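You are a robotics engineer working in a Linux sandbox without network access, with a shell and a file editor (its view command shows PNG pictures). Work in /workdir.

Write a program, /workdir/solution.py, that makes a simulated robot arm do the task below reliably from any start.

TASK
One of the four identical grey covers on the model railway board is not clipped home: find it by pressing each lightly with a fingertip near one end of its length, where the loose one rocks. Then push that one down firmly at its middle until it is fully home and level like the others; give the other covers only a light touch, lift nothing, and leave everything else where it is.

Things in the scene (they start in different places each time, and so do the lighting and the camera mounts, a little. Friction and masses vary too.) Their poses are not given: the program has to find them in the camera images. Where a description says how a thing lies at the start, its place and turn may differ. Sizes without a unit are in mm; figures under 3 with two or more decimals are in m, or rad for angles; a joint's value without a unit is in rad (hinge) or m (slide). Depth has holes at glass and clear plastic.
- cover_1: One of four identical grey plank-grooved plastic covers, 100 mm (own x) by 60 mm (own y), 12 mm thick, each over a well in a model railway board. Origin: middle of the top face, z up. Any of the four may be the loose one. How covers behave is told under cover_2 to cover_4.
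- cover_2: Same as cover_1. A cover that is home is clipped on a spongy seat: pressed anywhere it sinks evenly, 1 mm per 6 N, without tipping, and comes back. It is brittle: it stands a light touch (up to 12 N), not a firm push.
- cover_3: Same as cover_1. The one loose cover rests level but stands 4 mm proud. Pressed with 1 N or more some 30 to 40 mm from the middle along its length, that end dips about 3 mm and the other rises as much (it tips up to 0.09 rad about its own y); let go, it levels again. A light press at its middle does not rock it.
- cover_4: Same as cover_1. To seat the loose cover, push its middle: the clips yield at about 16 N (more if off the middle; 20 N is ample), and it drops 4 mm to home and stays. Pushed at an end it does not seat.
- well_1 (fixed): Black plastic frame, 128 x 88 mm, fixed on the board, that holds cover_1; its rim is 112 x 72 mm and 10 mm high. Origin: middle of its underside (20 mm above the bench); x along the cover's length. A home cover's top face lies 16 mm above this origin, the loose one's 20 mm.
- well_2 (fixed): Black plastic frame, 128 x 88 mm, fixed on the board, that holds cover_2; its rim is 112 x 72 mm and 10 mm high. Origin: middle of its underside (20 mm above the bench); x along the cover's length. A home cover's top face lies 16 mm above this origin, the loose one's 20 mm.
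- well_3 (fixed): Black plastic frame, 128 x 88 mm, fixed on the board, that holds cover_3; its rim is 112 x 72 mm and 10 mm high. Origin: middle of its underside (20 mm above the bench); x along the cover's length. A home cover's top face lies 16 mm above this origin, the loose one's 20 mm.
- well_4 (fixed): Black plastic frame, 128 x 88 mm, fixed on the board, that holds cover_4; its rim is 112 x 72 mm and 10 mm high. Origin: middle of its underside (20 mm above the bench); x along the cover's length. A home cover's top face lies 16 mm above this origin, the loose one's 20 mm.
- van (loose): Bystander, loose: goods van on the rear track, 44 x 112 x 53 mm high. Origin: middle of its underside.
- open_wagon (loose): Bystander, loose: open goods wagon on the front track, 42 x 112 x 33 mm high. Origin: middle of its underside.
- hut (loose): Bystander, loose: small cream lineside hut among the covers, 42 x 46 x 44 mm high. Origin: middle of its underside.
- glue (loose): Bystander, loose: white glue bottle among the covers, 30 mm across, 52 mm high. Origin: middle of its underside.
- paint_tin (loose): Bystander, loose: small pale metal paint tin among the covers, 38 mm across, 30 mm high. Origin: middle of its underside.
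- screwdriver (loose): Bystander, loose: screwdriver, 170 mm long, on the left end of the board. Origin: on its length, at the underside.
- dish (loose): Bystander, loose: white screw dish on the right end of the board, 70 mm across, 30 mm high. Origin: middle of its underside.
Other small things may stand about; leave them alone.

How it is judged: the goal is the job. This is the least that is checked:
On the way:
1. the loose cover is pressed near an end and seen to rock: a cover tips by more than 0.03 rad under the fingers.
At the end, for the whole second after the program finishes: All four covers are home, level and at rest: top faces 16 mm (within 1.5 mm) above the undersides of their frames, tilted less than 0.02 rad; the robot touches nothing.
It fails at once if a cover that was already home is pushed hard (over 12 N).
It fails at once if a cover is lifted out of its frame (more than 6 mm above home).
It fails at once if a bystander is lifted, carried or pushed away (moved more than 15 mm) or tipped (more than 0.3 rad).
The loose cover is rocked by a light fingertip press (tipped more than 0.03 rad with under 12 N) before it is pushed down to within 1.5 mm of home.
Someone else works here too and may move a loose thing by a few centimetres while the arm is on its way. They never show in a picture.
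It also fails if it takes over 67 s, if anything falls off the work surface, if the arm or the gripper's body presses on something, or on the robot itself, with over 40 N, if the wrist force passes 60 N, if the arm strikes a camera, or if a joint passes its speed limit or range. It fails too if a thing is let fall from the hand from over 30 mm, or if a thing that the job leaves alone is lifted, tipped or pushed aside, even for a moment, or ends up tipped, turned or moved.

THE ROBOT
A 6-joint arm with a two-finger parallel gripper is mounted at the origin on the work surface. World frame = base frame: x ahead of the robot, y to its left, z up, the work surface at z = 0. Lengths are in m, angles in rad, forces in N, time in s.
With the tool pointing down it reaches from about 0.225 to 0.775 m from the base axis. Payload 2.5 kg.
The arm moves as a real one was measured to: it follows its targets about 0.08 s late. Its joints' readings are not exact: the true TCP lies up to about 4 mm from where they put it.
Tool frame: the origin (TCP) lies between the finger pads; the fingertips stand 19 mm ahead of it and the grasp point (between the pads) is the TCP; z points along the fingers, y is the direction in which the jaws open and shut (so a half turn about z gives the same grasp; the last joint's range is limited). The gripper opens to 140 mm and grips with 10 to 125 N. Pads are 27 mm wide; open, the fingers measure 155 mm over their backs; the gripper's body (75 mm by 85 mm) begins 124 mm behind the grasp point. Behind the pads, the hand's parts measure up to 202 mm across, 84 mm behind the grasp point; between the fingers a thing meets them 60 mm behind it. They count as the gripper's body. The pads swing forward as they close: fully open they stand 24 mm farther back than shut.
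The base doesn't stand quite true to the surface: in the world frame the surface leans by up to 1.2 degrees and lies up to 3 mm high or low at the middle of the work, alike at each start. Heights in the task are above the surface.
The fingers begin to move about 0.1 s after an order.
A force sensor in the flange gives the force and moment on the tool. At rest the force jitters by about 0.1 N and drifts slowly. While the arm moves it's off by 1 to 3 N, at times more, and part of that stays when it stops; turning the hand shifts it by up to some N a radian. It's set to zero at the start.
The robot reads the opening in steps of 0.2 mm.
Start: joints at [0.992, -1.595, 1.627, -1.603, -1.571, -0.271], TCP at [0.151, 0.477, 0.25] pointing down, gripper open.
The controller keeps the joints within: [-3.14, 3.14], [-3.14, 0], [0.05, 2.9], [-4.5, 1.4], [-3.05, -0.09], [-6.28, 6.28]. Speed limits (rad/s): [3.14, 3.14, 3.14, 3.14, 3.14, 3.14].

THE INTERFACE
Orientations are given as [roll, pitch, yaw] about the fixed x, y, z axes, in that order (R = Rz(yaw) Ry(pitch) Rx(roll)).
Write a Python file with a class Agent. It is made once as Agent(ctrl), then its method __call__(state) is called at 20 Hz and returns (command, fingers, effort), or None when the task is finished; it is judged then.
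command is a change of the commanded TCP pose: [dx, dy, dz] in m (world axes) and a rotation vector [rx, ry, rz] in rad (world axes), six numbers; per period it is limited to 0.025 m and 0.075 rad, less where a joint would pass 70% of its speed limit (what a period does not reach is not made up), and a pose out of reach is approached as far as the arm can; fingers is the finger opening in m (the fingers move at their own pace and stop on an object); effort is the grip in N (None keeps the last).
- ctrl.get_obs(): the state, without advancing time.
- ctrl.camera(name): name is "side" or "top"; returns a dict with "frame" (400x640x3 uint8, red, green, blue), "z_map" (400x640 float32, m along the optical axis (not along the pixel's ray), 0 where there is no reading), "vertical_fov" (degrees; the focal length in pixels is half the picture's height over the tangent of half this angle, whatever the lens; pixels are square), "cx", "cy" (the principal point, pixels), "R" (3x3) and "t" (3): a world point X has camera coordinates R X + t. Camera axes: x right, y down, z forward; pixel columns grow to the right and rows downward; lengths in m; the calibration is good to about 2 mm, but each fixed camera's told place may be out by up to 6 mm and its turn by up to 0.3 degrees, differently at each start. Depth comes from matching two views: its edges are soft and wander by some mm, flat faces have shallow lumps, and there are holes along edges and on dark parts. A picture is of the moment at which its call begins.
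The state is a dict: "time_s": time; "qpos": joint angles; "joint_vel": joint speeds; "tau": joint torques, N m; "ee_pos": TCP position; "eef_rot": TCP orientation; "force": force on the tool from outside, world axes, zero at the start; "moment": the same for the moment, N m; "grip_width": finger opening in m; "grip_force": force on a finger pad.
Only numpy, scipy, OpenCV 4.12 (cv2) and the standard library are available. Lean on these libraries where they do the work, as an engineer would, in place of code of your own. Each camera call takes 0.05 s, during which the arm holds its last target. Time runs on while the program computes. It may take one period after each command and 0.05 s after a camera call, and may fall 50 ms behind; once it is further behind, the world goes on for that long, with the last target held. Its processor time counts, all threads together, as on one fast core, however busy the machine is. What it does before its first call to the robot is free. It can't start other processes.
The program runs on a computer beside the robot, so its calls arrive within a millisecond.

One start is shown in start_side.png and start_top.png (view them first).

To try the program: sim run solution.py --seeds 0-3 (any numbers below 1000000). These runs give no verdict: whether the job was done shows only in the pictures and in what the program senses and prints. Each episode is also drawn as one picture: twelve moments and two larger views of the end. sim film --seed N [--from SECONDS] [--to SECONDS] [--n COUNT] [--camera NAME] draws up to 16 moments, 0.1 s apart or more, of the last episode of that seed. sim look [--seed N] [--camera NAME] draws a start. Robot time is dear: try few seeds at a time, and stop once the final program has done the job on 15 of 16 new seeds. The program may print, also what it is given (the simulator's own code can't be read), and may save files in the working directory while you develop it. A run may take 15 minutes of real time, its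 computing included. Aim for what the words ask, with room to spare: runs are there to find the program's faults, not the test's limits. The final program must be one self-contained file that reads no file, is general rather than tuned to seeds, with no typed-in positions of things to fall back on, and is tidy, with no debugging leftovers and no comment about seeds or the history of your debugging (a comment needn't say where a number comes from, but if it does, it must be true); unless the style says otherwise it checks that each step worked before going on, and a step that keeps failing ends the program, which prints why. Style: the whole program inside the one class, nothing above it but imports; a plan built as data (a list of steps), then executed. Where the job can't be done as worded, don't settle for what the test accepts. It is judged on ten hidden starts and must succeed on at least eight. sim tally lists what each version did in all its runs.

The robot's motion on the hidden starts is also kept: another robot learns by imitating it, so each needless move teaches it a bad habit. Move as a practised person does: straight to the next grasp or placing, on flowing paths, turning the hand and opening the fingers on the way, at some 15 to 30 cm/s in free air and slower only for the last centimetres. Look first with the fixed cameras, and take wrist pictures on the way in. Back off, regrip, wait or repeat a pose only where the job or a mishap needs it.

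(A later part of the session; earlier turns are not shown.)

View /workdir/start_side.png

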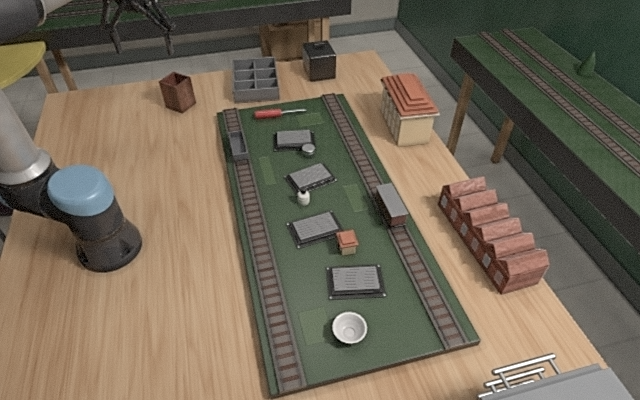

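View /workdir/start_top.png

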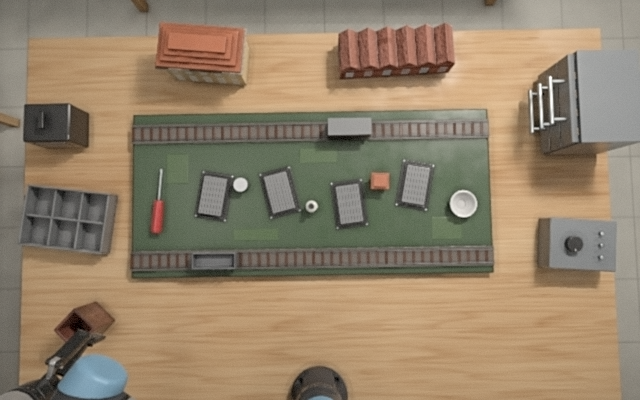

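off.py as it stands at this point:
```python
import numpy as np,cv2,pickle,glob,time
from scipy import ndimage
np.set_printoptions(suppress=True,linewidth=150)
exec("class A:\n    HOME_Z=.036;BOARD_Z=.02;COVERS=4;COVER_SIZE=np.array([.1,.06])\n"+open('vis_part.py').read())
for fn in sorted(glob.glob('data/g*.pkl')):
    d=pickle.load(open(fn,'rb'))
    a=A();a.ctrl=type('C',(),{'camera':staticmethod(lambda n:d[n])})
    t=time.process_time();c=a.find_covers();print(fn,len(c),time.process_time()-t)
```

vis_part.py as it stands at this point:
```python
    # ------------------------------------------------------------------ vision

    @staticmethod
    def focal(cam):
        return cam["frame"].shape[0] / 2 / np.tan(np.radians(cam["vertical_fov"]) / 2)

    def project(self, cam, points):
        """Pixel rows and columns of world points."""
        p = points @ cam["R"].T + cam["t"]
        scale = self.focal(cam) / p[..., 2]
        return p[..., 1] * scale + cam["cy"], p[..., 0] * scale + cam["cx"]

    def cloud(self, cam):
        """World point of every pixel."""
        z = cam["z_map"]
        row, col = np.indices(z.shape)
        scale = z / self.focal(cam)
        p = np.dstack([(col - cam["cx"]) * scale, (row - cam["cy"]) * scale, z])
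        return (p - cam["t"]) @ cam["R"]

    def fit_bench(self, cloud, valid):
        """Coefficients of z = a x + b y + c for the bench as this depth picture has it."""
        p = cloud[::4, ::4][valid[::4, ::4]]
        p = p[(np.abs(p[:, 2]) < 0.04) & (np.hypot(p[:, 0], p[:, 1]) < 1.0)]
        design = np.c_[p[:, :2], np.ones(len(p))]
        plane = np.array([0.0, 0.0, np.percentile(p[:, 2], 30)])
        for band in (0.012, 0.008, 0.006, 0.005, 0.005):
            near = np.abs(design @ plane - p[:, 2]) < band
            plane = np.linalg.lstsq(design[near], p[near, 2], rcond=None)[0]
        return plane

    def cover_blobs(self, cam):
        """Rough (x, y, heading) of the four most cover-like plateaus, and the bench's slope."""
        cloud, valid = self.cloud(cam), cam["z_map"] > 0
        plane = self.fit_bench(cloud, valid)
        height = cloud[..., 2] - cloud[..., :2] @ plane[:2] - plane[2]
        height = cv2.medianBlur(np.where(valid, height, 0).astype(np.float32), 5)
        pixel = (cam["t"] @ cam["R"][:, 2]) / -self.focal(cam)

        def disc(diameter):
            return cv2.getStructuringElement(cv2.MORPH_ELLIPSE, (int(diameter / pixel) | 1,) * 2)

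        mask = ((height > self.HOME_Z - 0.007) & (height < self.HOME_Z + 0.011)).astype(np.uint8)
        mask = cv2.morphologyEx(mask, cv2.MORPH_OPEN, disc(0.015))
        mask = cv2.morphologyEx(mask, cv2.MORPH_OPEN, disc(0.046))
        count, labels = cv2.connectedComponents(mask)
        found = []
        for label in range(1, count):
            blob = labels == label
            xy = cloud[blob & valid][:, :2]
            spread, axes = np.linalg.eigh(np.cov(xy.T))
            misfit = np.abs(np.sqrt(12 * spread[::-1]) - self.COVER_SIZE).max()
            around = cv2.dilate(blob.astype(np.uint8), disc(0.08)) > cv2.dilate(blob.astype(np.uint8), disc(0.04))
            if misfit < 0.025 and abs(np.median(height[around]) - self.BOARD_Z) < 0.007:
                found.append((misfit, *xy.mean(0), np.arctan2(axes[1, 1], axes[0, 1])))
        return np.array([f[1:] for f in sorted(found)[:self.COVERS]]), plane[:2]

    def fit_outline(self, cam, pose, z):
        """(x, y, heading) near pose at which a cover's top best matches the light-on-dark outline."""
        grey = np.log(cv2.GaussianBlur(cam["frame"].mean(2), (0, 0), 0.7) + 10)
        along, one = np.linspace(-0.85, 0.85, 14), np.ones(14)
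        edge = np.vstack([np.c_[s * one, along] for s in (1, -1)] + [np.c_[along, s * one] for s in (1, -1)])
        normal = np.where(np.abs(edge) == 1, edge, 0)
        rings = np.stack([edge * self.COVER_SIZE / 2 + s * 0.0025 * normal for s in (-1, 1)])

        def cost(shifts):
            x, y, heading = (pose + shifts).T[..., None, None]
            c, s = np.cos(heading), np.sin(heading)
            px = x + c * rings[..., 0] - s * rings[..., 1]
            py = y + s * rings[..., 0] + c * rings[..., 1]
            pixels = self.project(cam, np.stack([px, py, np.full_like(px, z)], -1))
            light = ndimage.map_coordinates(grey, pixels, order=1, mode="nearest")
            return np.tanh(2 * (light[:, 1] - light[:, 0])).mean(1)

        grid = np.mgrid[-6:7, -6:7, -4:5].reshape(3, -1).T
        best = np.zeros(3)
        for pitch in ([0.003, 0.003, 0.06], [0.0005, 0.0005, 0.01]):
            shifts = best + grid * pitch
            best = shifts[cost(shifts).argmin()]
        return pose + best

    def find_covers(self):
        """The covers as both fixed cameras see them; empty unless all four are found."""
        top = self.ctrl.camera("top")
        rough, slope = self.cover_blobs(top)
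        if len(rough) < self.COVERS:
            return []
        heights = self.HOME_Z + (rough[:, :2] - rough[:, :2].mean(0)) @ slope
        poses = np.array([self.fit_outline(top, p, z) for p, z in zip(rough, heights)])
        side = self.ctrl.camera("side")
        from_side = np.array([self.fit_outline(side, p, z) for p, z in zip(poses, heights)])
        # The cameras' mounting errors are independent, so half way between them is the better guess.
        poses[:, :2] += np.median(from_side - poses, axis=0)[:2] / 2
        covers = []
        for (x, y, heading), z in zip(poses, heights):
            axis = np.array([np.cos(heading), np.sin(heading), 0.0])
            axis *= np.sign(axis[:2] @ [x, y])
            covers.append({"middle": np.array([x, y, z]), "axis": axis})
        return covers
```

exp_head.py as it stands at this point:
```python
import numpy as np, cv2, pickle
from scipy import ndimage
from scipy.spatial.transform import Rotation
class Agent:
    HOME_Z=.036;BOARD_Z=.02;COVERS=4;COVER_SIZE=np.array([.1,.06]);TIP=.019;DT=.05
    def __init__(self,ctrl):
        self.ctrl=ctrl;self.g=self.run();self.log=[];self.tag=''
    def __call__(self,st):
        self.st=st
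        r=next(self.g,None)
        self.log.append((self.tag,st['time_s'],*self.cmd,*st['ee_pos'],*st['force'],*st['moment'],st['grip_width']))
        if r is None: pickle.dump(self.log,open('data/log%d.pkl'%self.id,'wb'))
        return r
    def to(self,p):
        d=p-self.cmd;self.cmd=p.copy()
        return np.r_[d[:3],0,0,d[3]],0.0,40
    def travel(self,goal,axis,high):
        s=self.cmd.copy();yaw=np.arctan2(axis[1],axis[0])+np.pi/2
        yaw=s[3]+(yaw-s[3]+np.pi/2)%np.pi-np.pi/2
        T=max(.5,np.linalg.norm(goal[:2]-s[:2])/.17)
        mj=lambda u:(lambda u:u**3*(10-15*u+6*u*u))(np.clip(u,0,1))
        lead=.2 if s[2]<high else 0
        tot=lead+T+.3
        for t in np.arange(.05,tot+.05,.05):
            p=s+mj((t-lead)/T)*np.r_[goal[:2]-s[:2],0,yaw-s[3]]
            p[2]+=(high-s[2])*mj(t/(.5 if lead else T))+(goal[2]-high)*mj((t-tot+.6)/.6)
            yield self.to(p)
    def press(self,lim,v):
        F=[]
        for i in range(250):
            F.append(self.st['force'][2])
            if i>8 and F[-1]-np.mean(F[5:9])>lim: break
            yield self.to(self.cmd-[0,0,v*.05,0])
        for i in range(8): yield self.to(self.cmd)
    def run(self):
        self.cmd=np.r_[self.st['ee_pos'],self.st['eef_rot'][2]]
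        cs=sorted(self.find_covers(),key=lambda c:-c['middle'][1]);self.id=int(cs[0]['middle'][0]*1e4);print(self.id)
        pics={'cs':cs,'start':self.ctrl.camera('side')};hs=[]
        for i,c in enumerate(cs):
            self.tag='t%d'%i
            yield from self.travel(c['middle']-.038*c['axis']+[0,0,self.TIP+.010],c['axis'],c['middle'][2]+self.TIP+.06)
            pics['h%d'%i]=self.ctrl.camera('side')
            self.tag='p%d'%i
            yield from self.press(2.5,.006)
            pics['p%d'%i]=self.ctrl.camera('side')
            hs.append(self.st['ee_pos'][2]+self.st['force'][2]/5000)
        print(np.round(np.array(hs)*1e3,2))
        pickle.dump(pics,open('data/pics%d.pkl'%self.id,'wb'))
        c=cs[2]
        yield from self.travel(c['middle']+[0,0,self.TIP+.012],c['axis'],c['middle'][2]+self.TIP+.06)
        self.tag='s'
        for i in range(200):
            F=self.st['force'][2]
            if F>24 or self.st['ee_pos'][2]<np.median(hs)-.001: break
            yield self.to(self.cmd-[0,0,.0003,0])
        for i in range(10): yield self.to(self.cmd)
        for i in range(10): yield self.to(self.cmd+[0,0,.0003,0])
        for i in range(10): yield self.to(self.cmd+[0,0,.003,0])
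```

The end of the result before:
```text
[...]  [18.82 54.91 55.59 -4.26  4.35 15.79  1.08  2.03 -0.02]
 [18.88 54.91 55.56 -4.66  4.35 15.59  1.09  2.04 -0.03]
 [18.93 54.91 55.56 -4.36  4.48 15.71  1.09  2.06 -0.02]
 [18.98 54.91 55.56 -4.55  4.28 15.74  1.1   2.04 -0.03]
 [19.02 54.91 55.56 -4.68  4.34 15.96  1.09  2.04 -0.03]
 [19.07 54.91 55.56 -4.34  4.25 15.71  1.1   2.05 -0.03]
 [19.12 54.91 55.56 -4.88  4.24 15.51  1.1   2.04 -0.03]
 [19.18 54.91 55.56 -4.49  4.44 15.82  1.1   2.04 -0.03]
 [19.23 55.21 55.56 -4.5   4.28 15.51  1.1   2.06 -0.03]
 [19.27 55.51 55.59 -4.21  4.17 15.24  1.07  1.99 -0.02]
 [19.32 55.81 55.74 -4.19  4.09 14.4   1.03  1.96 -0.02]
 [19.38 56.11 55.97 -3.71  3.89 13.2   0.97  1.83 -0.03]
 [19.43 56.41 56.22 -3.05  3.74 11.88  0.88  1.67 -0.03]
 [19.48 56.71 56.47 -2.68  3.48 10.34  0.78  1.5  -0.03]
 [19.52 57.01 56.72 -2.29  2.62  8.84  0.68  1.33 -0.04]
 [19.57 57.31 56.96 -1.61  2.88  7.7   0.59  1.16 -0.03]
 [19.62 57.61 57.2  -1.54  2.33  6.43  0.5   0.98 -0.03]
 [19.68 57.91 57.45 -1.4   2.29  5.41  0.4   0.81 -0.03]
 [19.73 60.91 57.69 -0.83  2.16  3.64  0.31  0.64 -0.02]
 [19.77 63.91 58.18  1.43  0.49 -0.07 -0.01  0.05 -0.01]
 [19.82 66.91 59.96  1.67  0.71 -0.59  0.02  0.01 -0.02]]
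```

```bash
cd /workdir; cat > tilt.py <<'E'
import numpy as np,cv2,pickle,glob,time
from scipy import ndimage
np.set_printoptions(suppress=True,linewidth=150,precision=4)
exec("class A:\n    HOME_Z=.036;BOARD_Z=.02;COVERS=4;COVER_SIZE=np.array([.1,.06])\n"+open('vis_part.py').read())
a=A();rows=[]
for fn in sorted(glob.glob('data/pics*.pkl')):
    P=pickle.load(open(fn,'rb'))
    for i,c in enumerate(P['cs']):
        ax=c['axis'];n=np.array([-ax[1],ax[0],0]);r=[];out=[]
        for k in('start','h%d'%i,'p%d'%i):
            cam=P[k];v,u=a.project(cam,c['middle']);v=int(v);u=int(u)
            r.append(cv2.resize(cam['frame'][v-22:v+22,u-36:u+36,::-1],None,fx=5,fy=5,interpolation=cv2.INTER_CUBIC))
            W=a.cloud(cam);d=W-c['middle']
            s,w=np.meshgrid(np.linspace(-.015,.042,30),np.linspace(-.02,.02,15))
            pts=c['middle']+s[...,None]*ax+w[...,None]*n
            v_,u_=np.round(a.project(cam,pts)).astype(int)
            Q=d[v_,u_][cam['z_map'][v_,u_]>0];Q=Q[abs(Q[:,2]-np.median(Q[:,2]))<.008]
            out.append(np.polyfit(Q@ax,Q[:,2],1)[0]);out.append(Q[Q@ax>.02,2].mean()*1e3)
            h=cv2.applyColorMap(np.clip((W[v-22:v+22,u-36:u+36,2]-.015)/.035*255,0,255).astype(np.uint8),cv2.COLORMAP_TURBO)
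            if k[0]!='h': r.append(cv2.resize(h,None,fx=5,fy=5,interpolation=0))
        print(fn,i,np.array(out));rows.append(np.hstack(r))
cv2.imwrite('a.png',np.vstack(rows))
E
python3 tilt.py
```

View /workdir/a.png

```text
data/pics4417.pkl 0 [ 0.0644 -3.6489  0.0263 -2.7565  0.0496 -4.3993]
data/pics4417.pkl 1 [-0.1237 -3.1693 -0.123  -4.8403 -0.139  -4.6852]
data/pics4417.pkl 2 [-0.1091  3.4958 -0.056   3.4703  0.0053  4.9268]
data/pics4417.pkl 3 [-0.0055  1.758   0.0094  1.4306  0.0153  0.7556]
data/pics5914.pkl 0 [-0.0425 -2.2182 -0.0481  0.4115 -0.0169 -1.8339]
data/pics5914.pkl 1 [-0.0505 -0.3657 -0.0326 -0.7183 -0.117  -4.5221]
data/pics5914.pkl 2 [ 0.0198  5.4119 -0.0283  3.7899  0.1081  7.3682]
data/pics5914.pkl 3 [-0.0146 -0.5035 -0.0548 -1.2587 -0.0285 -1.3003]
```

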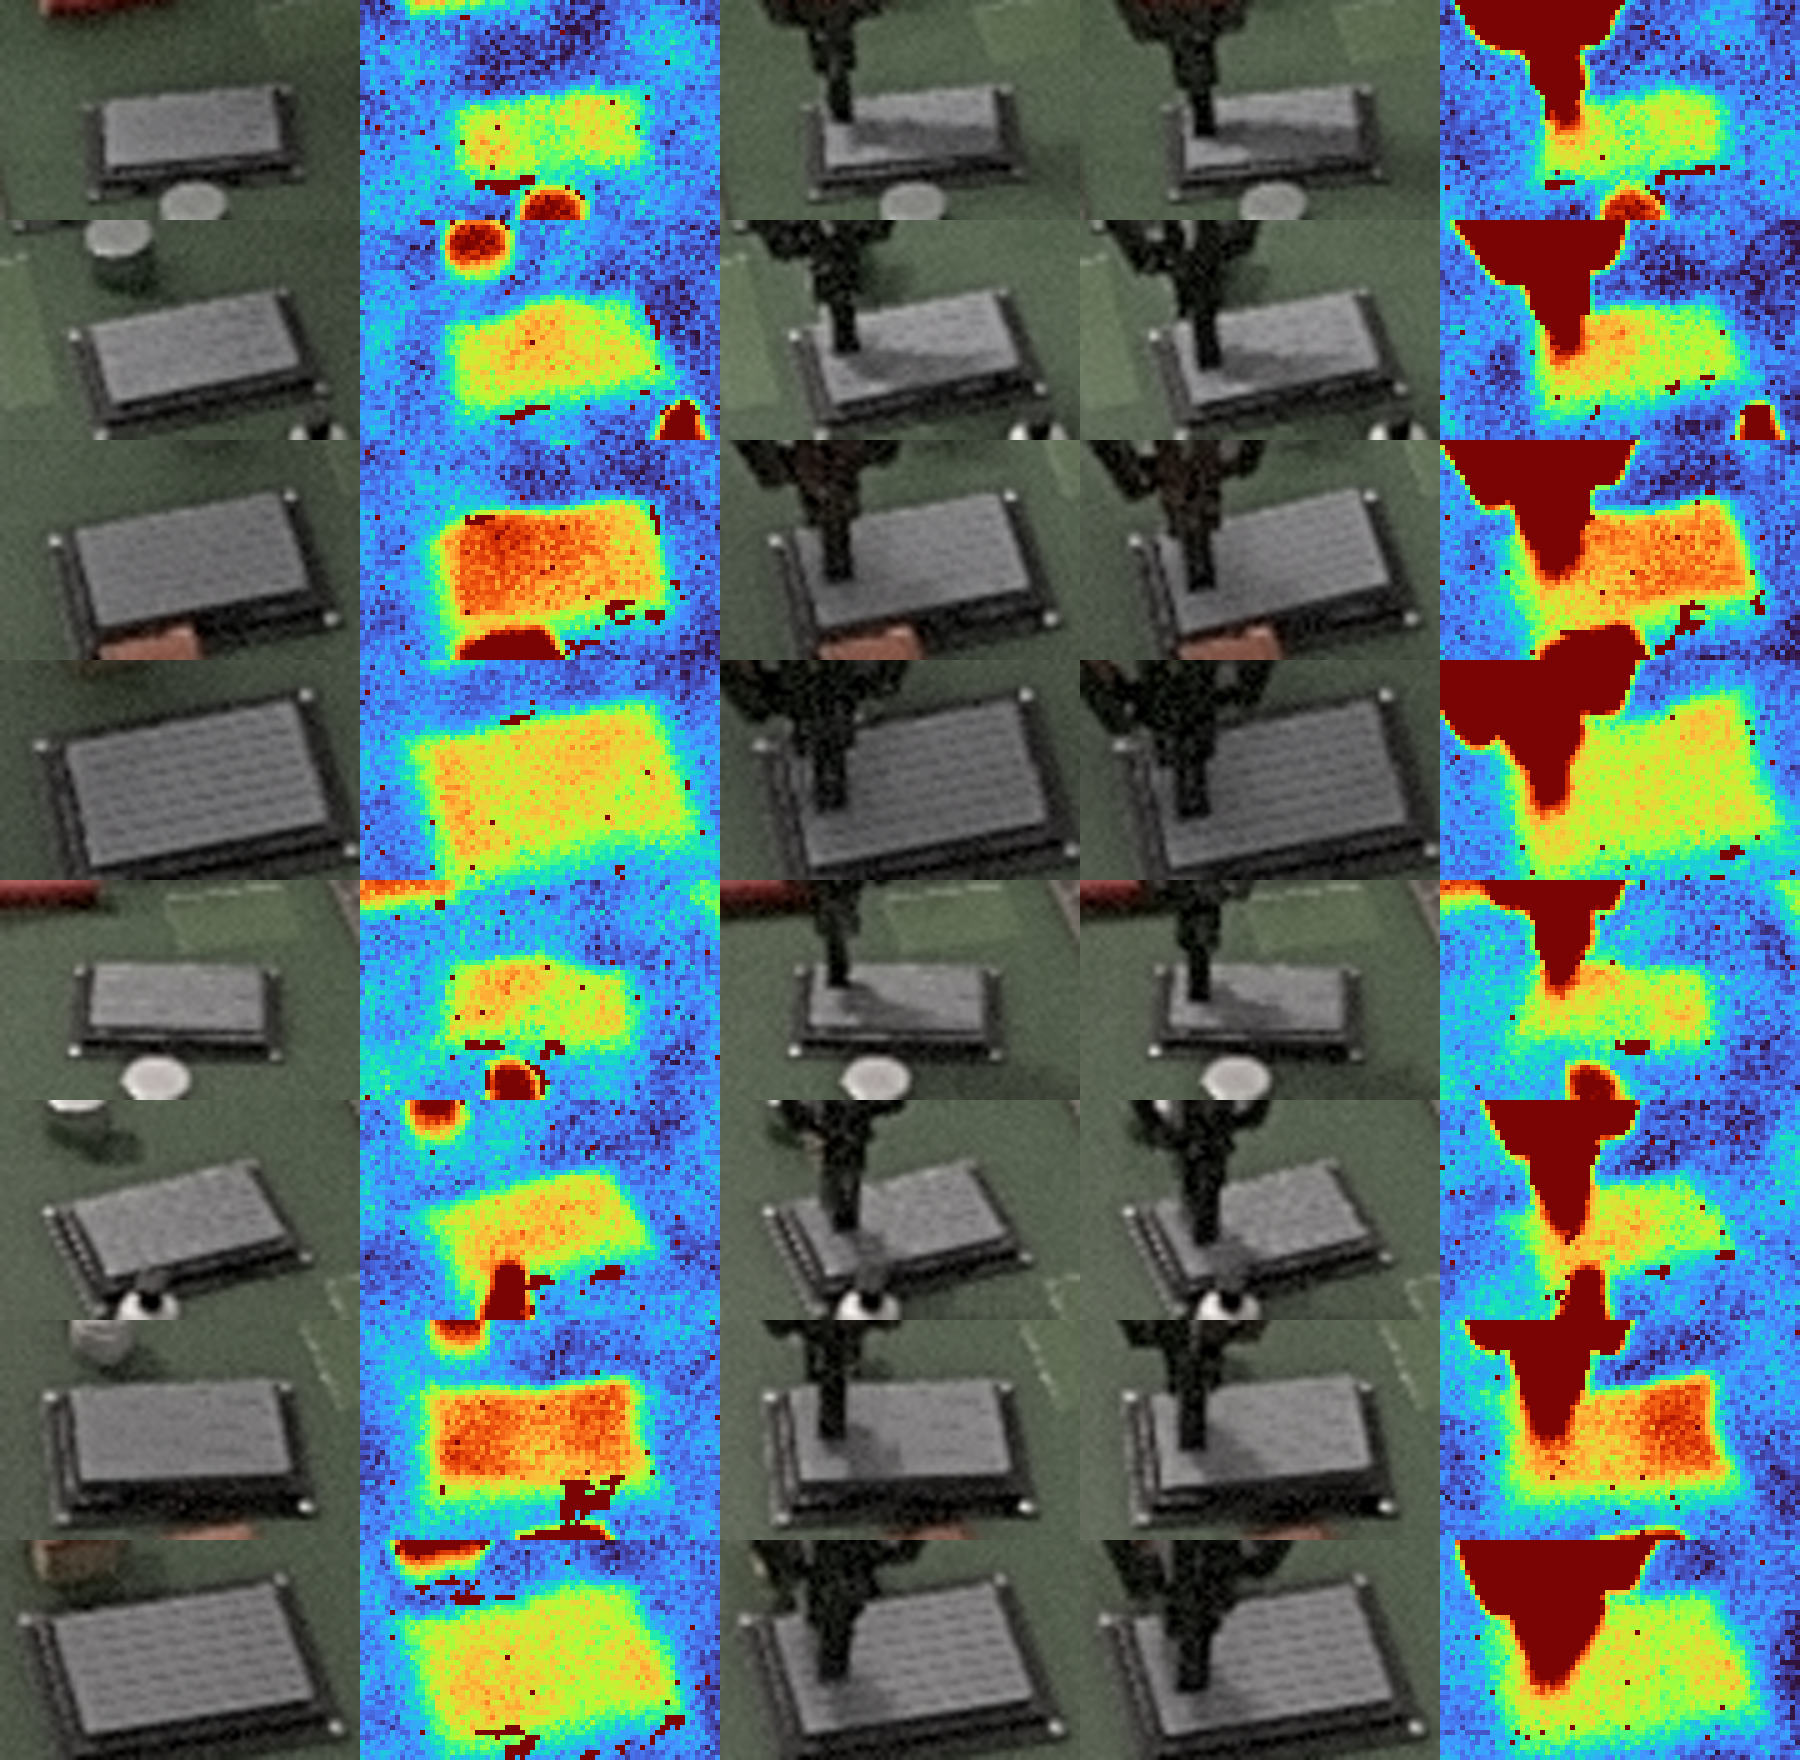

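```bash
cd /workdir; cat > tilt_part.py <<'E'
    def seen_tilt(self, cover, before, after):
        """Rise of the cover's far end (rad) between two side pictures, from the shift of its long edges."""
        x, y, heading = cover["side_pose"]
        axis = np.array([np.cos(heading), np.sin(heading), 0.0])
        axis *= np.sign(axis @ cover["axis"])
        along = np.tile(np.linspace(-0.045, 0.045, 19), 2)[:, None]
        across = np.repeat([-0.5, 0.5], 19)[:, None] * self.COVER_SIZE[1] + np.linspace(-0.007, 0.007, 9)
        points = [x, y, cover["middle"][2]] + along[..., None] * axis + across[..., None] * np.cross(self.UP, axis)

        def profiles(cam, where):
            grey = np.log(cv2.GaussianBlur(cam["frame"].mean(2), (0, 0), 0.6) + 10)
            light = ndimage.map_coordinates(grey, self.project(cam, where), order=1, mode="nearest")
            light -= light.mean(-1, keepdims=True)
            return light / np.sqrt((light ** 2).sum(-1, keepdims=True) + 0.02)

        tilt, sink = np.mgrid[-0.06:0.121:0.005, -0.0005:0.00151:0.00025].reshape(2, -1, 1, 1)
        moved = points + (tilt * along - sink)[..., None] * self.UP
        mismatch = ((profiles(after, moved) - profiles(before, points)) ** 2).sum(-1)
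        return tilt.flat[np.tanh(mismatch / 0.2).sum(-1).argmin()]
E
cat > tilt.py <<'E'
import numpy as np,cv2,pickle,glob,time
from scipy import ndimage
np.set_printoptions(suppress=True,linewidth=150,precision=4)
exec("class A:\n    UP=np.array([0,0,1.]);HOME_Z=.036;BOARD_Z=.02;COVERS=4;COVER_SIZE=np.array([.1,.06])\n"+open('vis_part.py').read()+open('tilt_part.py').read())
a=A();rows=[]
for fn in sorted(glob.glob('data/pics*.pkl')):
    P=pickle.load(open(fn,'rb'))
    for i,c in enumerate(P['cs']):
        c['side_pose']=a.fit_outline(P['start'],np.r_[c['middle'][:2],np.arctan2(c['axis'][1],c['axis'][0])],c['middle'][2])
        t=time.process_time()
        print(i,np.array([a.seen_tilt(c,P[x],P[y]) for x,y in(('start','p%d'%i),('h%d'%i,'p%d'%i),('start','h%d'%i))]),time.process_time()-t)
E
OMP_NUM_THREADS=1 python3 tilt.py
```

```text
0 [ 0.    -0.005 -0.005] 0.051510539999999994
1 [-0.005  0.    -0.005] 0.05308024
2 [0.065 0.07  0.   ] 0.05379077999999998
3 [0.01 0.   0.01] 0.054313060000000024
0 [-0.01   0.015 -0.005] 0.052553320000000014
1 [ 0.     0.01  -0.005] 0.049621540000000075
2 [ 0.085  0.095 -0.01 ] 0.05099968999999993
3 [0.005 0.005 0.   ] 0.05042477000000001
```

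```bash
cd /workdir; cat > head.py <<'E'
import cv2
import numpy as np
from scipy import ndimage


class Agent:
    """Finds the loose cover by pressing each near one end, then pushes it home at its middle.

    The shut fingers serve as the fingertip. Rocking takes too little force to feel, so it is
    watched with the side camera, and confirmed by touch before any firm push: the cover's
    middle must stand higher than its end did under the finger.
    """

    PERIOD = 0.05
    UP = np.array([0.0, 0.0, 1.0])
    TRIES = 3

    # Scene (m); heights are above the bench.
    COVERS = 4
    COVER_SIZE = np.array([0.100, 0.060])
    BOARD_Z = 0.020
    HOME_Z = 0.036
    PROUD = 0.004

    # Motion (m, m/s, rad/s).
    TIP = 0.019              # fingertips ahead of the TCP
    END_OFFSET = 0.040       # from a cover's middle to the light press
    CLEARANCE = 0.060        # above the covers: clears the things among them, wherever they stand
    FIRST_GAP = 0.013        # slow approach while no height has been felt yet
    GAP = 0.007              # slow approach after that
    SPEED = 0.28
    TURN_SPEED = 1.0
    TOUCH_SPEED = 0.006
    PUSH_SPEED = 0.008

    # Forces (N).
    GRIP = 40.0
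    LIGHT = 2.5
    CONFIRM = 4.0
    FIRM = 20.0
    FIRM_LIMIT = 30.0
    BUMP = 9.0
    STIFFNESS = 5400.0       # N/m, of a cover's seat and the hand together

    # Checks (rad, m).
    ROCK_TILT = 0.03
    LEVEL_TILT = 0.02
    MIN_DIP = 0.0012
    HOME_TOLERANCE = 0.0007

    def __init__(self, ctrl):
        self.ctrl = ctrl
        self.state = None
        self.target = None       # commanded fingertip x, y, z and yaw
        self.covers = []
        self.loose = None
        self.height_error = None  # felt height minus expected height, at the last cover pressed
        self.free_force = 0.0    # upward force reading just before contact
        self.plan = [
            ("find the four covers", self.locate, ()),
            *[(f"press cover {i + 1} near its end", self.probe, (i,)) for i in range(self.COVERS)],
            ("confirm the cover that rocked", self.confirm, ()),
            ("push it home", self.seat, ()),
            ("withdraw", self.withdraw, ()),
            ("see that it stayed home", self.inspect, ()),
        ]
        self.commands = self.execute()

    def __call__(self, state):
        self.state = state
        if self.target is None:
            self.target = np.append(state["ee_pos"] - self.TIP * self.UP, state["eef_rot"][2])
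        return next(self.commands, None)

    def execute(self):
        """Runs the plan. A step yields commands, and raises RuntimeError if it did not work."""
        for name, step, args in self.plan:
            for _ in range(self.TRIES):
                try:
                    yield from step(*args)
                    break
                except RuntimeError as problem:
                    print(f"{name}: {problem}")
            else:
                print(f"Stopped: could not {name}.")
                yield from self.withdraw()
                return
        print("Done: the loose cover is home and level.")

    # ------------------------------------------------------------------ steps

    def locate(self):
        """Finds the covers and orders them along the board, starting at the hand's end of it."""
        yield self.command(self.target)
        covers = self.find_covers()
        self.covers = sorted(covers, key=lambda c: np.linalg.norm(c["middle"][:2] - self.target[:2]))

    def probe(self, index):
        """Presses a cover lightly near its end, noting the height felt and the tilt seen."""
        cover = self.covers[index]
        spot = cover["middle"] - self.END_OFFSET * cover["axis"]
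        gap = self.FIRST_GAP if self.height_error is None else self.height_error + self.GAP
        yield from self.travel(spot + gap * self.UP, cover)
        cover["picture"] = self.ctrl.camera("side")
        yield from self.touch(self.LIGHT)
        pressed = self.ctrl.camera("side")
        self.state = self.ctrl.get_obs()
        if self.load() < self.LIGHT / 2:
            raise RuntimeError("the fingertip is not on the cover")
        cover["end_z"] = self.felt_height()
        cover["tilt"], _ = self.seen_motion(cover, pressed, sinks=(-0.0005, 0.0015))
        self.height_error = cover["end_z"] - spot[2]
        print(f"cover {index + 1}: tipped {cover['tilt']:.3f} rad under {self.load():.1f} N, "
              f"end felt at {cover['end_z'] * 1e3:.1f} mm")

    def confirm(self):
        """Touches the middle of the cover that tipped most; it must stand above its pressed end."""
        cover = max((c for c in self.covers if "middle_z" not in c), key=lambda c: c["tilt"])
        yield from self.travel(np.append(cover["middle"][:2], cover["end_z"] + self.GAP), cover)
        yield from self.touch(self.CONFIRM)
        cover["middle_z"] = self.felt_height()
        dip = cover["middle_z"] - cover["end_z"]
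        if dip < self.MIN_DIP:
            raise RuntimeError(f"this cover's end dipped only {dip * 1e3:.1f} mm")
        print(f"loose cover confirmed: its end dipped {dip * 1e3:.1f} mm")
        self.loose = cover

    def seat(self):
        """Pushes on through the clips until the cover has dropped home and bears a firm load."""
        home_z = self.loose["middle_z"] - self.PROUD + self.HOME_TOLERANCE
        floor = home_z - self.FIRM_LIMIT / self.STIFFNESS - self.PROUD
        while self.load() < self.FIRM or self.felt_height() > home_z:
            if self.load() > self.FIRM_LIMIT or self.target[2] < floor:
                reason = f"not home under {self.load():.0f} N"
                yield from self.rise_to(self.loose["middle_z"])
                raise RuntimeError(reason)
            yield self.descend(self.PUSH_SPEED)
        drop = self.loose["middle_z"] - self.felt_height()
        print(f"it dropped {drop * 1e3:.1f} mm and bears {self.load():.0f} N")

    def withdraw(self):
        yield from self.rise_to(max(self.target[2], self.HOME_Z + self.CLEARANCE))

    def inspect(self):
        """Compares the released cover with its picture from before it was touched."""
        yield self.command(self.target)
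        tilt, sink = self.seen_motion(self.loose, self.ctrl.camera("side"), sinks=(0.0, 0.006))
        seen = f"seen {sink * 1e3:.1f} mm lower than before, tilted {tilt:.3f} rad"
        if abs(tilt) > self.LEVEL_TILT or sink < self.PROUD - 0.0015:
            raise RuntimeError(seen)
        print(seen)

    # ------------------------------------------------------------------ motion and touch

    def command(self, target):
        change = target - self.target
        self.target = target
        return np.array([*change[:3], 0.0, 0.0, change[3]]), 0.0, self.GRIP

    def descend(self, speed):
        return self.command(self.target - [0.0, 0.0, speed * self.PERIOD, 0.0])

    def ticks(self, duration):
        return np.arange(self.PERIOD / 2, duration, self.PERIOD)

    @staticmethod
    def stroke(times, start, duration, ramp):
        """Progress from 0 to 1, at a speed that eases in and out over the ramp time."""
        ease = np.clip(np.minimum(times - start, start + duration - times) / ramp, 0, 1)
        progress = np.cumsum(np.sin(np.pi / 2 * ease) ** 2)
        return progress / progress[-1]

    def rise_to(self, z):
        start = self.target
        for progress in self.stroke(self.ticks(0.6), 0.0, 0.6, 0.3):
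            yield self.command(start + [0.0, 0.0, progress * (z - start[2]), 0.0])

    def travel(self, goal, cover):
        """One arc up, across and down to goal, turning the jaws to lie along the cover."""
        start = self.target
        yaw = np.arctan2(cover["axis"][1], cover["axis"][0]) + np.pi / 2
        turn = (yaw - start[3] + np.pi / 2) % np.pi - np.pi / 2
        shift = np.array([*(goal[:2] - start[:2]), 0.0, turn])
        distance = np.linalg.norm(shift[:2])
        ramp = 0.4
        across = ramp + max(distance / self.SPEED, abs(turn) / self.TURN_SPEED, 0.15)
        same_cover = distance < self.COVER_SIZE[0] / 2
        apex = goal[2] if same_cover else cover["middle"][2] + self.CLEARANCE
        if start[2] < apex:
            lead, climb = 0.15, (0.0, 0.3, 0.15) if same_cover else (0.0, 0.5, 0.25)
        else:
            lead, climb = 0.0, (across / 3, across * 2 / 3, across / 3)
        total = lead + across + (0.0 if same_cover else 0.25)
        times = self.ticks(total)
        path = start + np.outer(self.stroke(times, lead, across, min(ramp, across / 2)), shift)
        path[:, 2] += (apex - start[2]) * self.stroke(times, *climb)
        path[:, 2] += (goal[2] - apex) * self.stroke(times, total - 0.6, 0.6, 0.3)
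        for time, target in zip(times, path):
            if time > ramp and self.load() > self.BUMP:
                yield from self.rise_to(self.target[2] + 0.02)
                raise RuntimeError("the hand met something on its way")
            yield self.command(target)

    def touch(self, force):
        """Creeps down until the load reaches force; the sensor is zeroed on the way."""
        floor = self.target[2] - 2 * self.FIRST_GAP
        readings = []
        while self.target[2] > floor:
            yield self.descend(self.TOUCH_SPEED)
            readings.append(self.state["force"][2])
            self.free_force = np.median(readings[:-3] or readings[:1])
            if self.load() > force and readings[-2] - self.free_force > force / 3:
                return
        raise RuntimeError("felt no cover")

    def load(self):
        return self.state["force"][2] - self.free_force

    def felt_height(self):
        """Height of the touched face with the seat's springy give taken out."""
        return self.state["ee_pos"][2] - self.TIP + self.load() / self.STIFFNESS

E
python3 - <<'E'
v=open('vis_part.py').read()
v=v.replace('"""The covers as both fixed cameras see them; empty unless all four are found."""','"""Middle and outward long axis of each cover, from both fixed cameras."""')
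v=v.replace('            return []\n','            raise RuntimeError(f"only {len(rough)} covers seen")\n')
v=v.replace("""        # The cameras' mounting errors are independent, so half way between them is the better guess.
        poses[:, :2] += np.median(from_side - poses, axis=0)[:2] / 2
""","""        # Blending the cameras evens out their mounting errors; the side view is foreshortened in y.
        poses[:, :2] += np.median(from_side - poses, axis=0)[:2] * [0.5, 0.3]
""")
v=v.replace("for (x, y, heading), z in zip(poses, heights):","for (x, y, heading), z, side_pose in zip(poses, heights, from_side):")
v=v.replace('"axis": axis})','"axis": axis, "side_pose": side_pose})')
v=v.replace("""            around = cv2.dilate(blob.astype(np.uint8), disc(0.08)) > cv2.dilate(blob.astype(np.uint8), disc(0.04))
""","""            outside = cv2.distanceTransform((~blob).astype(np.uint8), cv2.DIST_L2, 3) * pixel
            around = (outside > 0.02) & (outside < 0.04)
""")
t=open('tilt_part.py').read()
t=t.replace('def seen_tilt(self, cover, before, after):','def seen_motion(self, cover, picture, sinks):')
t=t.replace('"""Rise of the cover\'s far end (rad) between two side pictures, from the shift of its long edges."""','''"""Tilt (far end up) and sink of a cover since its earlier side picture.

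        They are the pair that best explains how its long edges have shifted; sinks is the range tried.
        """''')
t=t[:t.index('        tilt, sink =')]+'''        tilt, sink = np.mgrid[-0.06:0.121:0.005, sinks[0]:sinks[1]:13j].reshape(2, -1, 1, 1)
        moved = points + (tilt * along - sink)[..., None] * self.UP
        mismatch = ((profiles(picture, moved) - profiles(cover["picture"], points)) ** 2).sum(-1)
        best = np.tanh(mismatch / 0.2).sum(-1).argmin()
        return tilt.flat[best], sink.flat[best]
'''
h=open('head.py').read().replace("    ROCK_TILT = 0.03\n","")
open('solution.py','w').write(h+v+'\n'+t)
E
cat > mkdbg.sh <<'E'
cat solution.py > dbg.py; cat >> dbg.py <<'P'

import pickle
Base=Agent
class Agent(Base):
    log=[]
    def __call__(self,st):
        r=Base.__call__(self,st)
        self.log.append(('',st['time_s'],*(self.target+[0,0,.019,0]),*st['ee_pos'],*st['force'],*st['moment'],st['grip_width']))
        if r is None:
            k=int(self.covers[0]['middle'][0]*1e4);print('log',k);pickle.dump(self.log,open('data/log%d.pkl'%k,'wb'))
        return r
P
E
sh mkdbg.sh; sim run dbg.py --seeds 2-5
```

```text
seed 2: ran (24.22 s, 0.23 s of it while the program computed)
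  peaks (forces smoothed over 0.04 s; joint_speed as a share of its limit): {'wrist_N': 38.9, 'joint_speed': 0.25}
  printed:
    cover 1: tipped 0.060 rad under 3.9 N, end felt at 39.4 mm
    cover 2: tipped 0.015 rad under 4.2 N, end felt at 37.3 mm
    cover 3: tipped -0.010 rad under 4.5 N, end felt at 37.3 mm
    cover 4: tipped 0.000 rad under 3.8 N, end felt at 37.3 mm
    loose cover confirmed: its end dipped 1.7 mm
    push it home: not home under 31 N
    push it home: not home under 34 N
    push it home: not home under 34 N
    Stopped: could not push it home.
    log 6141
seed 3: ran (23.92 s, 0.22 s of it while the program computed)
  peaks (forces smoothed over 0.04 s; joint_speed as a share of its limit): {'wrist_N': 39.71, 'joint_speed': 0.29}
  printed:
    cover 1: tipped 0.075 rad under 3.9 N, end felt at 38.9 mm
    cover 2: tipped -0.015 rad under 4.1 N, end felt at 37.2 mm
    cover 3: tipped -0.005 rad under 3.4 N, end felt at 37.1 mm
    cover 4: tipped 0.000 rad under 3.6 N, end felt at 37.4 mm
    loose cover confirmed: its end dipped 2.7 mm
    push it home: not home under 34 N
    push it home: not home under 32 N
    push it home: not home under 32 N
    Stopped: could not push it home.
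    log 5674
seed 4: ran (22.75 s, 0.2 s of it while the program computed)
  peaks (forces smoothed over 0.04 s; joint_speed as a share of its limit): {'wrist_N': 42.72, 'joint_speed': 0.26}
  printed:
    cover 1: tipped 0.000 rad under 3.5 N, end felt at 37.6 mm
    cover 2: tipped 0.080 rad under 3.7 N, end felt at 38.4 mm
    cover 3: tipped -0.010 rad under 4.5 N, end felt at 37.2 mm
    cover 4: tipped 0.000 rad under 4.2 N, end felt at 37.6 mm
    loose cover confirmed: its end dipped 3.1 mm
    push it home: not home under 36 N
    push it home: not home under 30 N
    push it home: not home under 30 N
    Stopped: could not push it home.
    log 5577
seed 5: ran (20.72 s, 0.22 s of it while the program computed)
  peaks (forces smoothed over 0.04 s; joint_speed as a share of its limit): {'wrist_N': 44.17, 'joint_speed': 0.32}
  printed:
    cover 1: tipped -0.010 rad under 4.2 N, end felt at 38.3 mm
    cover 2: tipped -0.015 rad under 4.6 N, end felt at 37.9 mm
    cover 3: tipped 0.000 rad under 3.2 N, end felt at 37.8 mm
    cover 4: tipped 0.090 rad under 4.4 N, end felt at 39.1 mm
    loose cover confirmed: its end dipped 3.0 mm
    push it home: not home under 37 N
    push it home: not home under 33 N
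    push it home: not home under 32 N
    Stopped: could not push it home.
    log 4593
seed 2 drawn, picture: /workdir/pics/film_14_2.png
seed 3 drawn, picture: /workdir/pics/film_14_3.png
seed 4 drawn, picture: /workdir/pics/film_14_4.png
seed 5 drawn, picture: /workdir/pics/film_14_5.png
4 run
```

```bash
cd /workdir; python3 - <<'E'
import pickle,glob,numpy as np
np.set_printoptions(suppress=True,linewidth=150,precision=2)
for k in(6141,4593):
    L=pickle.load(open('data/log%d.pkl'%k,'rb'));A=np.array([l[1:] for l in L])
    i=np.argmax(A[:,10]>12);A=A[i-10:i+45]
    print(np.c_[A[:,0],A[:,3]*1e3-19,A[:,7]*1e3-19,A[:,8:11],A[:,7]*1e3-19+A[:,10]/5.4])
E
```

```text
[[ 17.27  40.41  41.18  -0.33   0.22   1.31  41.43]
 [ 17.32  40.11  40.96  -0.67   0.4    2.26  41.37]
 [ 17.38  39.81  40.73  -1.23   0.34   3.35  41.35]
 [ 17.43  39.51  40.5   -1.64  -0.06   3.86  41.21]
 [ 17.48  39.11  40.27  -1.55  -0.37   4.55  41.12]
 [ 17.52  38.71  40.04  -2.17  -0.23   5.62  41.08]
 [ 17.57  38.31  39.77  -2.36  -0.3    6.95  41.06]
 [ 17.62  37.91  39.47  -2.9   -0.84   8.74  41.09]
 [ 17.68  37.51  39.19  -3.56  -0.8   10.01  41.05]
 [ 17.73  37.11  38.9   -4.37  -1.05  11.57  41.05]
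 [ 17.77  36.71  38.62  -4.9   -1.3   13.05  41.04]
 [ 17.82  36.31  38.33  -5.41  -0.94  14.49  41.01]
 [ 17.88  35.91  38.05  -6.16  -1.48  16.02  41.01]
 [ 17.93  35.51  37.75  -6.81  -1.66  16.59  40.82]
 [ 17.98  35.11  37.39  -6.79  -1.78  17.11  40.56]
 [ 18.02  34.71  37.01  -6.6   -1.9   17.11  40.18]
 [ 18.07  34.31  36.62  -6.47  -1.59  17.33  39.83]
 [ 18.12  33.91  36.23  -6.8   -1.46  17.44  39.46]
 [ 18.18  33.51  35.84  -6.46  -1.86  17.71  39.12]
 [ 18.23  33.11  35.44  -7.36  -1.81  20.92  39.32]
 [ 18.27  32.71  35.32  -9.97  -2.17  26.29  40.19]
 [ 18.32  32.73  35.23 -11.98  -2.84  30.58  40.89]
 [ 18.38  32.94  35.18 -13.42  -3.26  33.12  41.31]
 [ 18.43  33.46  35.21 -13.53  -3.32  32.08  41.15]
 [ 18.48  34.34  35.29 -11.91  -2.7   28.13  40.49]
 [ 18.52  35.54  35.42  -9.33  -1.83  21.39  39.38]
 [ 18.57  36.92  35.72  -6.43  -0.92  16.06  38.69]
 [ 18.62  38.29  36.44  -4.98  -1.04  12.68  38.78]
 [ 18.68  39.49  37.38  -2.97  -1.09   7.95  38.85]
 [ 18.73  40.37  38.35  -1.02   0.13   2.97  38.9 ]
 [ 18.77  40.89  39.25   0.39   1.42  -0.25  39.21]
 [ 18.82  41.1   40.08   0.54   1.    -0.04  40.07]
 [ 18.88  41.12  40.7    0.31   0.87  -0.09  40.68]
 [ 18.93  40.72  41.03   0.34   0.94  -0.26  40.98]
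 [ 18.98  40.32  41.12   0.34   1.23   0.02  41.13]
 [ 19.02  39.92  40.9    0.04   0.89  -0.18  40.87]
 [ 19.07  39.52  40.51  -0.04   0.69  -0.47  40.42]
 [ 19.12  39.12  40.1    0.25   0.75  -0.04  40.09]
 [ 19.18  38.72  39.69  -0.22   1.24  -0.23  39.65]
 [ 19.23  38.32  39.27   0.22   0.95   0.12  39.3 ]
 [ 19.27  37.92  38.89   0.05   0.5    0.58  39.  ]
 [ 19.32  37.52  38.55  -0.53   0.94   2.24  38.97]
 [ 19.38  37.12  38.24  -0.67   0.7    3.06  38.81]
 [ 19.43  36.72  37.96  -1.29   0.14   4.43  38.78]
 [ 19.48  36.32  37.67  -1.73   0.16   6.13  38.81]
 [ 19.52  35.92  37.37  -2.35  -0.02   7.63  38.79]
 [ 19.57  35.52  37.1   -3.36  -0.02   8.84  38.73]
 [ 19.62  35.12  36.81  -4.16  -0.61  10.25  38.71]
 [ 19.68  34.72  36.54  -4.72  -0.74  11.9   38.74]
 [ 19.73  34.32  36.25  -5.23  -1.29  13.61  38.77]
 [ 19.77  33.92  35.96  -5.5   -1.17  15.11  38.76]
 [ 19.82  33.52  35.67  -6.29  -1.28  16.56  38.74]
 [ 19.88  33.12  35.4   -8.19  -1.62  21.45  39.37]
 [ 19.93  32.72  35.31 -10.27  -2.3   24.97  39.94]
 [ 19.98  32.32  35.23 -11.97  -3.17  29.44  40.68]]
[[ 14.07  41.91  42.62  -1.14  -1.62   0.05  42.63]
 [ 14.12  41.61  42.33  -1.02  -1.07   0.44  42.41]
 [ 14.17  41.31  42.03  -1.34  -1.07   0.79  42.18]
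 [ 14.22  41.01  41.76  -1.82  -0.77   2.06  42.14]
 [ 14.27  40.71  41.5   -1.85  -0.49   3.26  42.11]
 [ 14.32  40.31  41.26  -2.32  -0.11   4.58  42.1 ]
 [ 14.37  39.91  41.01  -2.96   0.37   5.73  42.07]
 [ 14.42  39.51  40.71  -3.19   0.75   7.52  42.11]
 [ 14.47  39.11  40.39  -3.94   1.2    9.01  42.06]
 [ 14.52  38.71  40.06  -4.83   2.23  11.11  42.12]
 [ 14.57  38.31  39.74  -5.36   2.68  12.57  42.06]
 [ 14.62  37.91  39.42  -5.87   3.12  14.56  42.12]
 [ 14.67  37.51  39.09  -6.39   3.38  15.55  41.97]
 [ 14.72  37.11  38.72  -6.38   3.16  15.68  41.63]
 [ 14.77  36.71  38.34  -6.71   3.22  16.07  41.32]
 [ 14.82  36.31  37.94  -6.85   3.02  15.92  40.89]
 [ 14.87  35.91  37.54  -6.66   3.28  16.42  40.58]
 [ 14.92  35.51  37.13  -6.56   3.43  16.33  40.15]
 [ 14.97  35.11  36.73  -6.84   3.51  16.35  39.76]
 [ 15.02  34.71  36.33  -7.6    4.13  19.88  40.01]
 [ 15.07  34.31  36.18 -11.41   7.02  29.91  41.72]
 [ 15.12  34.33  36.09 -13.96   9.55  36.96  42.93]
 [ 15.17  34.52  36.02 -15.62  10.91  42.33  43.86]
 [ 15.22  35.    36.04 -15.69  10.61  40.87  43.61]
 [ 15.27  35.82  36.12 -13.93   9.27  35.08  42.62]
 [ 15.32  36.93  36.27 -10.61   6.32  24.33  40.78]
 [ 15.37  38.21  36.52  -6.52   3.1   14.43  39.2 ]
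 [ 15.42  39.49  37.22  -5.31   2.14  10.36  39.14]
 [ 15.47  40.6   38.18  -4.27   1.22   5.42  39.18]
 [ 15.52  41.42  39.2   -1.97  -1.19  -0.38  39.13]
 [ 15.57  41.9   40.21  -1.07  -1.15  -0.37  40.14]
 [ 15.62  42.1   41.09  -1.23  -0.44  -0.62  40.97]
 [ 15.67  42.12  41.69  -0.93  -1.53  -0.01  41.69]
 [ 15.72  41.72  42.    -1.2   -1.13   0.06  42.01]
 [ 15.77  41.32  42.08  -1.27  -1.38   0.3   42.14]
 [ 15.82  40.92  41.87  -1.03  -1.31  -0.01  41.87]
 [ 15.87  40.52  41.49  -1.11  -1.16   0.11  41.51]
 [ 15.92  40.12  41.09  -1.85  -1.14  -0.11  41.06]
 [ 15.97  39.72  40.69  -1.47  -1.42  -0.05  40.68]
 [ 16.02  39.32  40.28  -1.22  -1.28   0.08  40.29]
 [ 16.07  38.92  39.88  -1.62  -1.12   0.14  39.9 ]
 [ 16.12  38.52  39.48  -1.5   -1.14   0.22  39.52]
 [ 16.17  38.12  39.08  -1.48  -1.39   0.91  39.25]
 [ 16.22  37.72  38.73  -1.77  -0.59   2.57  39.2 ]
 [ 16.27  37.32  38.4   -2.32  -0.18   4.31  39.2 ]
 [ 16.32  36.92  38.07  -3.08   0.21   6.19  39.21]
 [ 16.37  36.52  37.74  -3.47   1.     7.88  39.2 ]
 [ 16.42  36.12  37.42  -4.27   1.13   9.87  39.25]
 [ 16.47  35.72  37.1   -4.3    1.82  11.62  39.25]
 [ 16.52  35.32  36.77  -4.91   2.07  13.44  39.26]
 [ 16.57  34.92  36.45  -5.34   3.3   14.83  39.19]
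 [ 16.62  34.52  36.23  -8.83   6.01  25.37  40.93]
 [ 16.67  34.54  36.14 -11.33   8.35  32.75  42.2 ]
 [ 16.72  34.72  36.07 -13.33   9.96  37.93  43.09]
 [ 16.77  35.19  36.1  -13.12   9.34  36.85  42.92]]
```

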